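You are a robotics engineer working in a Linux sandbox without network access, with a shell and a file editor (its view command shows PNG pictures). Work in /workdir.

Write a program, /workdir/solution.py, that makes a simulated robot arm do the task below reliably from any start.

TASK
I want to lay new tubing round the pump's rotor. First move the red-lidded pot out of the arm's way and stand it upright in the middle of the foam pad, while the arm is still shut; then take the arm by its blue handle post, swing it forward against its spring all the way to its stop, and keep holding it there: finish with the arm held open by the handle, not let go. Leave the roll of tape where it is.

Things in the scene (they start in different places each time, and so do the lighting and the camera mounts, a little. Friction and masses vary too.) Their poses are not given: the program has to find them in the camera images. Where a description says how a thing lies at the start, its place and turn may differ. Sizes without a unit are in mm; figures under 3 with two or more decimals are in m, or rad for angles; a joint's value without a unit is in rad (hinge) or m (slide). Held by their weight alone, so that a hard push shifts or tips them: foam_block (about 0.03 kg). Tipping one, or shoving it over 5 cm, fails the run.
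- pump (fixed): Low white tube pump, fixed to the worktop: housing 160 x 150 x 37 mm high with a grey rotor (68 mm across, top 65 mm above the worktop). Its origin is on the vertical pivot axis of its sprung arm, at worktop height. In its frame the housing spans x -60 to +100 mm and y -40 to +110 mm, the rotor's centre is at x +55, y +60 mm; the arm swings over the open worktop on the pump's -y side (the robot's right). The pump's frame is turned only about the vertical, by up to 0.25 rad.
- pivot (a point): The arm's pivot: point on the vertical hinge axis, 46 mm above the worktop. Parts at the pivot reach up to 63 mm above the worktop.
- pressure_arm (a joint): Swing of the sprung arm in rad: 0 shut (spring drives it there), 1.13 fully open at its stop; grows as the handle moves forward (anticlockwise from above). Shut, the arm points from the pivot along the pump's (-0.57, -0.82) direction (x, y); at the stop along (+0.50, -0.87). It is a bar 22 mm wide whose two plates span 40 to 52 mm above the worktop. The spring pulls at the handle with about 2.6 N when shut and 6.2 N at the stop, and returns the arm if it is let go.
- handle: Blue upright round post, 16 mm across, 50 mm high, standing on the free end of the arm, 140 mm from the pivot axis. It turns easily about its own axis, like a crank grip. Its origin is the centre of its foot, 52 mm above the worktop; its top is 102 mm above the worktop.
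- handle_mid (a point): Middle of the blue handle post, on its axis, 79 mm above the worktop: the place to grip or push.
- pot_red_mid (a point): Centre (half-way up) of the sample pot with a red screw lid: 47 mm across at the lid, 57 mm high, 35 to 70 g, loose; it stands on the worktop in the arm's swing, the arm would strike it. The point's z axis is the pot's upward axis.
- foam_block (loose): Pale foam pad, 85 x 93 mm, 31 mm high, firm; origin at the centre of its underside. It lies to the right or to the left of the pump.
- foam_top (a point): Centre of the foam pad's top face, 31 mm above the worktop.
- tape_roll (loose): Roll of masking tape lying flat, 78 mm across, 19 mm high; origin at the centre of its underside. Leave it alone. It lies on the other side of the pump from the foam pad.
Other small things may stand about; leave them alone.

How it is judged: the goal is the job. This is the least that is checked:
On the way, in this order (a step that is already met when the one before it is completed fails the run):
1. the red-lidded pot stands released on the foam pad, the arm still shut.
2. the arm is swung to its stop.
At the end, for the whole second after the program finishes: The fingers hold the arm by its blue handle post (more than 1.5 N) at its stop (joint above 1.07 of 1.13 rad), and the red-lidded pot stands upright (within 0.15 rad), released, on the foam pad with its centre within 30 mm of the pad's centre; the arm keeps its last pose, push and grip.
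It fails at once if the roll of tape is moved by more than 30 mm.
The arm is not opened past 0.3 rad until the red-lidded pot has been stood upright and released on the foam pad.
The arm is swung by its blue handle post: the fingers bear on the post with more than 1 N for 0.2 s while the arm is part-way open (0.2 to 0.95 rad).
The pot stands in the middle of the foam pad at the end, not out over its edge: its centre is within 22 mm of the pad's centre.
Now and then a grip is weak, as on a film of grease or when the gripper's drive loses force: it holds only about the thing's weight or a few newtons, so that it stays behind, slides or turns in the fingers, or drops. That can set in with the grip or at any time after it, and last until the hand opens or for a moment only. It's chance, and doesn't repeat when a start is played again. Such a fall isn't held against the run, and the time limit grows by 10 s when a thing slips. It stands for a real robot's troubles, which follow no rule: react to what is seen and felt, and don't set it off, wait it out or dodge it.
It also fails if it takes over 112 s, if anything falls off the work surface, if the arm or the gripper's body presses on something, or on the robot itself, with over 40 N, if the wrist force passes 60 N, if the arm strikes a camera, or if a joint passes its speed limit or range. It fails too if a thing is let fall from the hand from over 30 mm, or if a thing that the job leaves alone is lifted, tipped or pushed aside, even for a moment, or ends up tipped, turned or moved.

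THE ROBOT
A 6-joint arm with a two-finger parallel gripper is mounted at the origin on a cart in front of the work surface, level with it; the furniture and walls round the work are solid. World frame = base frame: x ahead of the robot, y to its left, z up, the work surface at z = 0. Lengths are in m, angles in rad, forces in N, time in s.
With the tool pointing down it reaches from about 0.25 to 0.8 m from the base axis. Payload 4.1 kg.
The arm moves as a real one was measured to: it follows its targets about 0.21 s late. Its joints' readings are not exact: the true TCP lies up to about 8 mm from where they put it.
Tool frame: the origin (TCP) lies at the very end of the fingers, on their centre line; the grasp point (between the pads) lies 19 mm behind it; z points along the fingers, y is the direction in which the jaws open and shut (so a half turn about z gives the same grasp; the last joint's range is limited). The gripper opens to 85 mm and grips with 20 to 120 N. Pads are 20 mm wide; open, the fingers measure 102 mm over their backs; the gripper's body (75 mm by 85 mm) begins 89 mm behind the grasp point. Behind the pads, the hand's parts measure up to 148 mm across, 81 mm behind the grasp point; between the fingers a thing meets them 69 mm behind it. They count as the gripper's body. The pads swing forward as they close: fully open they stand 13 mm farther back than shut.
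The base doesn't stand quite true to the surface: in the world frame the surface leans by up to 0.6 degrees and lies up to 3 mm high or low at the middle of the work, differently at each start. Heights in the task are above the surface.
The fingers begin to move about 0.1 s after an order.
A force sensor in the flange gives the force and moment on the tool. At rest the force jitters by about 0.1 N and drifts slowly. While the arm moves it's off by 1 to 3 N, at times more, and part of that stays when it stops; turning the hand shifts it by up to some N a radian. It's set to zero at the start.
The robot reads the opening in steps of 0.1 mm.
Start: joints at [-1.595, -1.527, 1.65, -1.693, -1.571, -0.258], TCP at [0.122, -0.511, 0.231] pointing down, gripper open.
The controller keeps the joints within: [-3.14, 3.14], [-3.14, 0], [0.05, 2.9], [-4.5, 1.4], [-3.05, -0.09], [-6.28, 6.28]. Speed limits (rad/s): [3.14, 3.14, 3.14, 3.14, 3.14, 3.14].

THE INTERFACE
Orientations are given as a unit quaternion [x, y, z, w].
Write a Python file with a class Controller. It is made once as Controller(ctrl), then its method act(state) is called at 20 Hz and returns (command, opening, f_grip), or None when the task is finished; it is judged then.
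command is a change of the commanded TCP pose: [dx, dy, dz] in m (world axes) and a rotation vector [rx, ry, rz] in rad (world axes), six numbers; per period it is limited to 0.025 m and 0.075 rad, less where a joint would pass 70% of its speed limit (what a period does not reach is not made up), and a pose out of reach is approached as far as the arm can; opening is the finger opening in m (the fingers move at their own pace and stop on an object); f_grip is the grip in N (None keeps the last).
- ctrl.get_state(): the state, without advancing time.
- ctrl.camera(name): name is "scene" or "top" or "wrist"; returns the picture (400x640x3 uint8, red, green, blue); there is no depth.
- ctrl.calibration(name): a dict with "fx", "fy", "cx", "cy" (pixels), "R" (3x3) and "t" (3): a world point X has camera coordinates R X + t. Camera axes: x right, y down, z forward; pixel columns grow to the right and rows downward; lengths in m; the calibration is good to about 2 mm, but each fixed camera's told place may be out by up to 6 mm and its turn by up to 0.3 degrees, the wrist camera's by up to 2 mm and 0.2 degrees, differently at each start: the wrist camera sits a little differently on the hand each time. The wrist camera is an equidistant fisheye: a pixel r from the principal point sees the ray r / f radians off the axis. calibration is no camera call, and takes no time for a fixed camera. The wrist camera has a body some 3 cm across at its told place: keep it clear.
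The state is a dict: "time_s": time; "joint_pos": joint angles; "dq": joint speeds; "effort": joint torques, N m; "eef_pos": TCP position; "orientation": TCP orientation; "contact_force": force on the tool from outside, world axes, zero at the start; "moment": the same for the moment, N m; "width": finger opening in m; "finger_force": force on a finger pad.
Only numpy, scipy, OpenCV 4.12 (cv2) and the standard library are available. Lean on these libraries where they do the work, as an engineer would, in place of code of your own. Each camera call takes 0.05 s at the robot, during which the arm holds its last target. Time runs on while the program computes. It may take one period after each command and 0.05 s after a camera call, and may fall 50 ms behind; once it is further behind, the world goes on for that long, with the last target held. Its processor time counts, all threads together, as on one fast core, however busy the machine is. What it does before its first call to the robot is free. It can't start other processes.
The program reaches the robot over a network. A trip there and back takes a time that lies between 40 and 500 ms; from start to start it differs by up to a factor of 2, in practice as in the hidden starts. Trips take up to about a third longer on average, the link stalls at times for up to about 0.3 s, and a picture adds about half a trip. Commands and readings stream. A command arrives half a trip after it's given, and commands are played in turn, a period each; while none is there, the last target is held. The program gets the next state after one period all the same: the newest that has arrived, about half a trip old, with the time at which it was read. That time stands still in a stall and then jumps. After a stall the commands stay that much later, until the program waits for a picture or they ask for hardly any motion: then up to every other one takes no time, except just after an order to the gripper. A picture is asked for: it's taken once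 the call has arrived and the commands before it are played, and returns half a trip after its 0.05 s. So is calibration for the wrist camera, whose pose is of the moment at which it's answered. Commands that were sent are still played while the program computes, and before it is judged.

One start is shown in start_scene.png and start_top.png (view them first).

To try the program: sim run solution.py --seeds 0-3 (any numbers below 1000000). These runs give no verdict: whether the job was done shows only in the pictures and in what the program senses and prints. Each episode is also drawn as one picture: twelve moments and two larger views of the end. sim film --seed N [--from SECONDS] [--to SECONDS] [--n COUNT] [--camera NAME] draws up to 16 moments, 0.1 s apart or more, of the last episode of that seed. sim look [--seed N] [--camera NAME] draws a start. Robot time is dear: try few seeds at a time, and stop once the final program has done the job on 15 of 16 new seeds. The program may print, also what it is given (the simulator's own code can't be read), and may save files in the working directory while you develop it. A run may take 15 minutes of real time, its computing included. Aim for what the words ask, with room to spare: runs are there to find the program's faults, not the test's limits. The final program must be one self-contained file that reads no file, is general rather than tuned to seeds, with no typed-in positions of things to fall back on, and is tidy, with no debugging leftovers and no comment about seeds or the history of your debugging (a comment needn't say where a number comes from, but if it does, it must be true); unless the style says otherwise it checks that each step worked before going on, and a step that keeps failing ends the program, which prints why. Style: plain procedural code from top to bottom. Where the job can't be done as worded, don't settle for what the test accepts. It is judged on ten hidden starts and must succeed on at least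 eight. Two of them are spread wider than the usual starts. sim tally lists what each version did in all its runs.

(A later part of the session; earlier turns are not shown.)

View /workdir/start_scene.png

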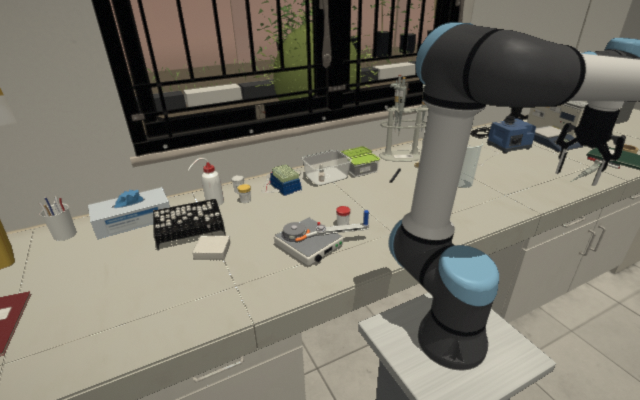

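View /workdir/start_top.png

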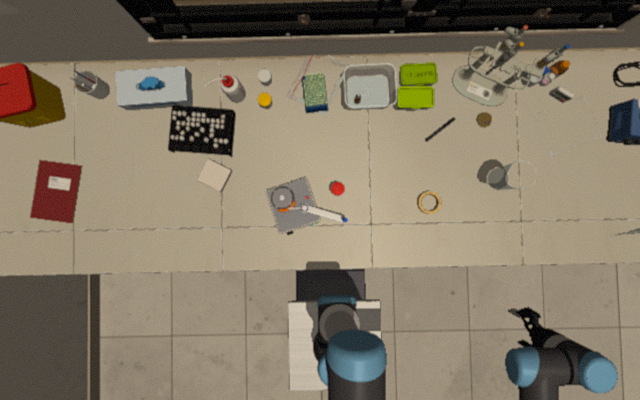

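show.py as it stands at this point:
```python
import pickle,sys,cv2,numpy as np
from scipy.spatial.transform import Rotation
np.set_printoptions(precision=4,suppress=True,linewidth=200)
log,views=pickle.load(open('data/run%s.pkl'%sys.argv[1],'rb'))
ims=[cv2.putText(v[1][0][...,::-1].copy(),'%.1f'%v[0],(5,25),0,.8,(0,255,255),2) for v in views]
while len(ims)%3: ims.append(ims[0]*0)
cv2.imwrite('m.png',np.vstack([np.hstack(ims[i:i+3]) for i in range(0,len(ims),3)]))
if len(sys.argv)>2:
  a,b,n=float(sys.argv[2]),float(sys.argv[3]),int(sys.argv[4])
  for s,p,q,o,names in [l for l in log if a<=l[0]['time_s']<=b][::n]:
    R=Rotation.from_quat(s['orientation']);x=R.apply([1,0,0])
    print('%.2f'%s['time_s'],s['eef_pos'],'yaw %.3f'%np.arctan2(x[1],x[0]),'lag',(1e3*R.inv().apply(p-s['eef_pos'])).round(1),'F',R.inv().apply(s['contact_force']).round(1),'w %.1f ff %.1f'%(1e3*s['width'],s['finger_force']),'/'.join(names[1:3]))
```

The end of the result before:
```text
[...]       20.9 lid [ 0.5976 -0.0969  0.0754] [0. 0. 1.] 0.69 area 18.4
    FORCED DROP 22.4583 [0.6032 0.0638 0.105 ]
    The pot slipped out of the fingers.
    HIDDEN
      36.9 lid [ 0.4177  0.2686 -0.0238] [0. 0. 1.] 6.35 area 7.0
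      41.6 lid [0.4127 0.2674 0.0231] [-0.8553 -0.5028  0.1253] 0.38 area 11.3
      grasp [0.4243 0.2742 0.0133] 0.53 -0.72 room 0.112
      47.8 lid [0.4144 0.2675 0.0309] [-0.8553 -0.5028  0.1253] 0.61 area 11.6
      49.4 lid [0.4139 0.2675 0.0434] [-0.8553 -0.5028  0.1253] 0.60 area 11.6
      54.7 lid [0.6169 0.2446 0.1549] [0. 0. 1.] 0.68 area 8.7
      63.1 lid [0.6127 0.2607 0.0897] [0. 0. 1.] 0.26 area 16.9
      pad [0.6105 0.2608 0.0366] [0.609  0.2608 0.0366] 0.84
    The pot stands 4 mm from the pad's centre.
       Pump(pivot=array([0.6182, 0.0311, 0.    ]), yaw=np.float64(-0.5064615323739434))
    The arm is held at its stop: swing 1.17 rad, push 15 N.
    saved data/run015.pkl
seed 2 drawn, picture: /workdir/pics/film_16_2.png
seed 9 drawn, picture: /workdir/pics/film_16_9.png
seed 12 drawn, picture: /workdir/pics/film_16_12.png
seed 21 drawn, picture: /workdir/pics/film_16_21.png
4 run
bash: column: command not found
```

```bash
cd /workdir; python3 show.py 013 12 16 4;  python3 show.py 015 11 14 4; python3 show.py 013 46 58 6; cp m.png m1.png; python3 show.py 012
```

View /workdir/m.png

View /workdir/m1.png

```text
12.04 [0.6041 0.0366 0.0608] yaw -0.000 lag [-0.2 -0.  30.3] F [0.6 1.3 0.4] w 85.0 ff 0.0 stand_pot_on_pad/pick_up
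12.24 [0.6038 0.0366 0.0405] yaw -0.000 lag [-0. -0. 10.] F [0.3 1.1 0.1] w 85.0 ff 0.0 stand_pot_on_pad/pick_up
12.43 [0.6037 0.0366 0.0326] yaw -0.000 lag [ 0.1 -0.   2.1] F [ 0.4  0.9 -0. ] w 85.0 ff 0.0 stand_pot_on_pad/pick_up
12.62 [0.6038 0.0366 0.0308] yaw -0.000 lag [0.  0.  0.4] F [ 0.4  0.4 -0.2] w 85.0 ff 0.0 stand_pot_on_pad/pick_up
12.85 [0.6038 0.0366 0.0305] yaw -0.000 lag [0. 0. 0.] F [ 0.   0.4 -0.5] w 85.0 ff 0.0 stand_pot_on_pad/pick_up
13.04 [0.6038 0.0366 0.0305] yaw -0.000 lag [ 0.  0. -0.] F [ 0.7  0.2 -0.5] w 85.0 ff 0.0 stand_pot_on_pad/pick_up
13.23 [0.6038 0.0366 0.0305] yaw -0.000 lag [ 0.  0. -0.] F [ 0.3  0.2 -0.3] w 61.6 ff 0.0 stand_pot_on_pad/pick_up
13.43 [0.6041 0.0365 0.0309] yaw -0.000 lag [-0.3 -0.   0.4] F [ 0.8  0.7 -4.3] w 45.6 ff 31.4 stand_pot_on_pad/pick_up
13.64 [0.6039 0.0366 0.0306] yaw 0.000 lag [-0.1 -0.   0.1] F [ 0.8  0.8 -1.4] w 46.8 ff 9.9 stand_pot_on_pad/pick_up
13.83 [0.6039 0.0366 0.0306] yaw -0.000 lag [-0.1 -0.   0.1] F [ 0.6  0.5 -1.5] w 46.8 ff 9.8 stand_pot_on_pad/pick_up
14.05 [0.6039 0.0366 0.0306] yaw -0.000 lag [-0.  -0.   0.1] F [ 0.6  0.6 -1.7] w 46.9 ff 9.4 stand_pot_on_pad/pick_up
14.22 [0.6039 0.0366 0.0306] yaw -0.000 lag [-0.1  0.   0.1] F [ 0.9  0.5 -1.3] w 46.9 ff 9.3 stand_pot_on_pad/pick_up
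14.44 [0.6039 0.0366 0.0306] yaw -0.000 lag [-0.   0.   0.1] F [ 0.7  0.7 -1.2] w 46.9 ff 9.4 stand_pot_on_pad/pick_up
14.65 [0.6038 0.0366 0.0305] yaw 0.000 lag [0. 0. 0.] F [ 0.6  0.9 -0.6] w 72.8 ff 0.0 stand_pot_on_pad/pick_up
14.83 [0.6038 0.0366 0.0305] yaw -0.000 lag [ 0.   0.  -8.8] F [ 0.6  0.7 -0.5] w 85.0 ff 0.0 stand_pot_on_pad/pick_up
15.04 [0.6038 0.0366 0.0305] yaw -0.000 lag [  0.    0.  -40.2] F [ 0.5  0.8 -0.7] w 85.0 ff 0.0 stand_pot_on_pad/pick_up
15.23 [0.6038 0.0366 0.0305] yaw -0.000 lag [  0.    0.  -79.3] F [ 0.6  0.9 -0.5] w 85.0 ff 0.0 stand_pot_on_pad/pick_up
15.44 [0.6037 0.0366 0.036 ] yaw -0.000 lag [   0.1   -0.  -105.1] F [ 1.2 -0.   1.5] w 85.0 ff 0.0 stand_pot_on_pad/pick_up
15.62 [0.6039 0.0366 0.0567] yaw -0.000 lag [ -3.    0.3 -93.3] F [0.1 1.4 0.5] w 85.0 ff 0.0 stand_pot_on_pad/measure_pot
15.84 [0.6043 0.0365 0.0946] yaw -0.000 lag [-48.5   6.6 -55.3] F [-0.9  1.2 -0. ] w 85.0 ff 0.0 stand_pot_on_pad/measure_pot
11.03 [ 0.5971 -0.0936  0.0306] yaw -0.000 lag [ 0.  -0.   0.5] F [-1.4 -0.9 -0.6] w 85.0 ff 0.0 stand_pot_on_pad/pick_up
11.22 [ 0.5971 -0.0936  0.0302] yaw 0.000 lag [ 0.  -0.   0.1] F [-1.1 -1.  -0.5] w 85.0 ff 0.0 stand_pot_on_pad/pick_up
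11.42 [ 0.5971 -0.0936  0.0301] yaw 0.000 lag [ 0.  0. -0.] F [-1.2 -0.9 -0.7] w 84.5 ff 0.0 stand_pot_on_pad/pick_up
11.62 [ 0.5971 -0.0936  0.0301] yaw -0.000 lag [0. 0. 0.] F [-1.3 -0.5 -0.5] w 54.1 ff 0.0 stand_pot_on_pad/pick_up
11.82 [ 0.5974 -0.0937  0.0305] yaw 0.000 lag [-0.3 -0.1  0.4] F [-0.9 -1.  -4.1] w 45.7 ff 31.3 stand_pot_on_pad/pick_up
12.03 [ 0.5972 -0.0936  0.0302] yaw 0.000 lag [-0.  -0.   0.1] F [-1.5 -0.6 -1.2] w 46.9 ff 8.8 stand_pot_on_pad/pick_up
12.22 [ 0.5972 -0.0936  0.0302] yaw 0.000 lag [-0.  -0.   0.1] F [-1.4 -0.7 -0.9] w 47.0 ff 7.7 stand_pot_on_pad/pick_up
12.43 [ 0.5972 -0.0936  0.0302] yaw 0.000 lag [-0.  -0.   0.1] F [-0.9 -0.9 -1.3] w 47.0 ff 7.7 stand_pot_on_pad/pick_up
12.62 [ 0.5972 -0.0936  0.0302] yaw 0.000 lag [-0.  -0.   0.1] F [-1.4 -0.5 -1.2] w 47.0 ff 7.7 stand_pot_on_pad/pick_up
12.81 [ 0.5971 -0.0936  0.0301] yaw -0.000 lag [0. 0. 0.] F [-1.  -0.4 -0.8] w 60.4 ff 0.0 stand_pot_on_pad/pick_up
13.03 [ 0.5971 -0.0936  0.0301] yaw -0.000 lag [ 0.   0.  -4.1] F [-1.3 -0.7 -0.3] w 85.0 ff 0.0 stand_pot_on_pad/pick_up
13.21 [ 0.5971 -0.0936  0.0301] yaw -0.000 lag [  0.   -0.  -31.1] F [-1.2 -0.5 -0.6] w 85.0 ff 0.0 stand_pot_on_pad/pick_up
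13.43 [ 0.597  -0.0935  0.0311] yaw 0.000 lag [  0.1   0.  -68.9] F [-0.9 -0.8  0.4] w 85.0 ff 0.0 stand_pot_on_pad/pick_up
13.61 [ 0.597  -0.0936  0.0423] yaw -0.000 lag [  0.1   0.  -92.6] F [-1.6  0.3  0.9] w 85.0 ff 0.0 stand_pot_on_pad/pick_up
13.82 [ 0.5974 -0.0937  0.0731] yaw -0.000 lag [ -0.3  -0.1 -76.9] F [-0.6  0.2  1. ] w 85.0 ff 0.0 stand_pot_on_pad/pick_up
46.40 [ 0.5152 -0.199   0.15  ] yaw 0.681 lag [0.4 0.5 0. ] F [ 0.6  1.9 -0.1] w 85.0 ff 0.0 stand_pot_on_pad/pick_up
46.71 [ 0.5152 -0.199   0.15  ] yaw 0.681 lag [ 6.2  7.5 -0. ] F [ 0.6  2.4 -0.1] w 85.0 ff 0.0 stand_pot_on_pad/pick_up
47.02 [ 0.516  -0.1991  0.15  ] yaw 0.691 lag [16.6 20.4  0.1] F [ 0.3  1.4 -0.3] w 85.0 ff 0.0 stand_pot_on_pad/pick_up
47.32 [ 0.5226 -0.2003  0.15  ] yaw 0.773 lag [23.7 34.7  0.9] F [0.5 0.4 0.4] w 85.0 ff 0.0 stand_pot_on_pad/pick_up
47.62 [ 0.5342 -0.2026  0.1499] yaw 0.915 lag [24.  49.1  2.4] F [ 0.3  0.6 -0.3] w 85.0 ff 0.0 stand_pot_on_pad/pick_up
47.91 [ 0.5523 -0.2061  0.1499] yaw 1.137 lag [13.6 58.1  2.4] F [ 0.2  0.1 -0.1] w 85.0 ff 0.0 stand_pot_on_pad/pick_up
48.16 [ 0.5716 -0.2102  0.15  ] yaw 1.370 lag [ 0.3 59.4 -0.3] F [ 0.9  2.3 -0.5] w 85.0 ff 0.0 stand_pot_on_pad/pick_up
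48.50 [ 0.5991 -0.2163  0.1503] yaw 1.699 lag [-11.8  41.3  -6. ] F [ 1.6  3.1 -0.3] w 85.0 ff 0.0 stand_pot_on_pad/pick_up
48.79 [ 0.6207 -0.2211  0.1507] yaw 1.952 lag [-12.2  20.6  -3.5] F [ 0.6  2.9 -0.2] w 85.0 ff 0.0 stand_pot_on_pad/pick_up
49.12 [ 0.6394 -0.2255  0.1514] yaw 2.160 lag [-27.1   4.7  29.7] F [ 0.3  2.8 -0.8] w 85.0 ff 0.0 stand_pot_on_pad/pick_up
49.38 [ 0.6372 -0.2216  0.1471] yaw 2.238 lag [-52.2   3.6  49. ] F [0.5 2.6 0.1] w 85.0 ff 0.0 stand_pot_on_pad/pick_up
49.67 [ 0.6363 -0.2208  0.1307] yaw 2.253 lag [-44.4   3.5  53.6] F [ 1.5  1.3 -0.7] w 85.0 ff 0.0 stand_pot_on_pad/pick_up
50.02 [ 0.636  -0.2206  0.0881] yaw 2.254 lag [-16.    3.4  61.6] F [ 0.8  2.2 -0.5] w 85.0 ff 0.0 stand_pot_on_pad/pick_up
50.29 [ 0.6343 -0.2187  0.0688] yaw 2.254 lag [-4.9  3.6 50. ] F [-0.2  2.6 -1.1] w 85.0 ff 0.0 stand_pot_on_pad/pick_up
50.62 [ 0.62   -0.2011  0.0413] yaw 2.254 lag [-3.6  3.7 14.3] F [ 1.2  3.3 -1.3] w 85.0 ff 0.0 stand_pot_on_pad/pick_up
50.91 [ 0.6109 -0.1903  0.0266] yaw 2.254 lag [-4.2  4.  -6. ] F [ 0.4  2.3 -0.3] w 85.0 ff 0.0 stand_pot_on_pad/pick_up
51.22 [ 0.6099 -0.1892  0.025 ] yaw 2.254 lag [-4.3  4.1 -8.2] F [ 0.3  2.  -0.1] w 85.0 ff 0.0 stand_pot_on_pad/pick_up
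51.49 [ 0.6098 -0.1891  0.0249] yaw 2.254 lag [-4.3  4.1 -8.4] F [ 0.3  2.2 -0.5] w 85.0 ff 0.0 stand_pot_on_pad/pick_up
51.80 [ 0.6098 -0.1892  0.0249] yaw 2.254 lag [-4.3  4.1 -8.4] F [ 0.2  1.9 -0.4] w 85.0 ff 0.0 stand_pot_on_pad/pick_up
52.12 [ 0.6098 -0.1892  0.0249] yaw 2.254 lag [-4.3  4.1 -8.3] F [ 0.2  2.3 -0.5] w 85.0 ff 0.0 stand_pot_on_pad/pick_up
52.42 [ 0.6098 -0.1892  0.0249] yaw 2.254 lag [-4.3  4.1 -8.4] F [-0.1  2.  -0.4] w 85.0 ff 0.0 stand_pot_on_pad/pick_up
52.71 [ 0.6098 -0.1892  0.0249] yaw 2.254 lag [-4.3  4.1 -8.4] F [ 0.1  2.  -0.2] w 85.0 ff 0.0 stand_pot_on_pad/pick_up
53.02 [ 0.6098 -0.1892  0.0249] yaw 2.254 lag [-4.3  4.1 -8.4] F [-0.3  2.1 -0.2] w 85.0 ff 0.0 stand_pot_on_pad/pick_up
53.28 [ 0.6098 -0.1892  0.0249] yaw 2.254 lag [-4.3  4.1 -8.4] F [ 0.2  2.  -0.3] w 85.0 ff 0.0 stand_pot_on_pad/pick_up
53.62 [ 0.6098 -0.1891  0.0249] yaw 2.254 lag [-4.3  4.1 -8.4] F [ 0.7  1.8 -0.3] w 85.0 ff 0.0 stand_pot_on_pad/pick_up
53.92 [ 0.6098 -0.1892  0.0249] yaw 2.254 lag [-4.3  4.1 -8.4] F [ 0.2  2.  -0.3] w 85.0 ff 0.0 stand_pot_on_pad/pick_up
54.20 [ 0.6098 -0.1892  0.0249] yaw 2.254 lag [-4.3  4.1 -8.4] F [ 0.   2.2 -0.3] w 85.0 ff 0.0 stand_pot_on_pad/pick_up
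54.52 [ 0.6099 -0.1892  0.0249] yaw 2.254 lag [-4.3  4.1 -8.4] F [-0.   2.1  0. ] w 85.0 ff 0.0 stand_pot_on_pad/pick_up
54.82 [ 0.6098 -0.1892  0.0249] yaw 2.254 lag [-4.3  4.1 -8.4] F [ 0.2  1.9 -0.4] w 85.0 ff 0.0 stand_pot_on_pad/pick_up
55.12 [ 0.6098 -0.1892  0.0249] yaw 2.254 lag [-4.3  4.1 -8.4] F [-0.2  1.7 -0.2] w 85.0 ff 0.0 stand_pot_on_pad/pick_up
```

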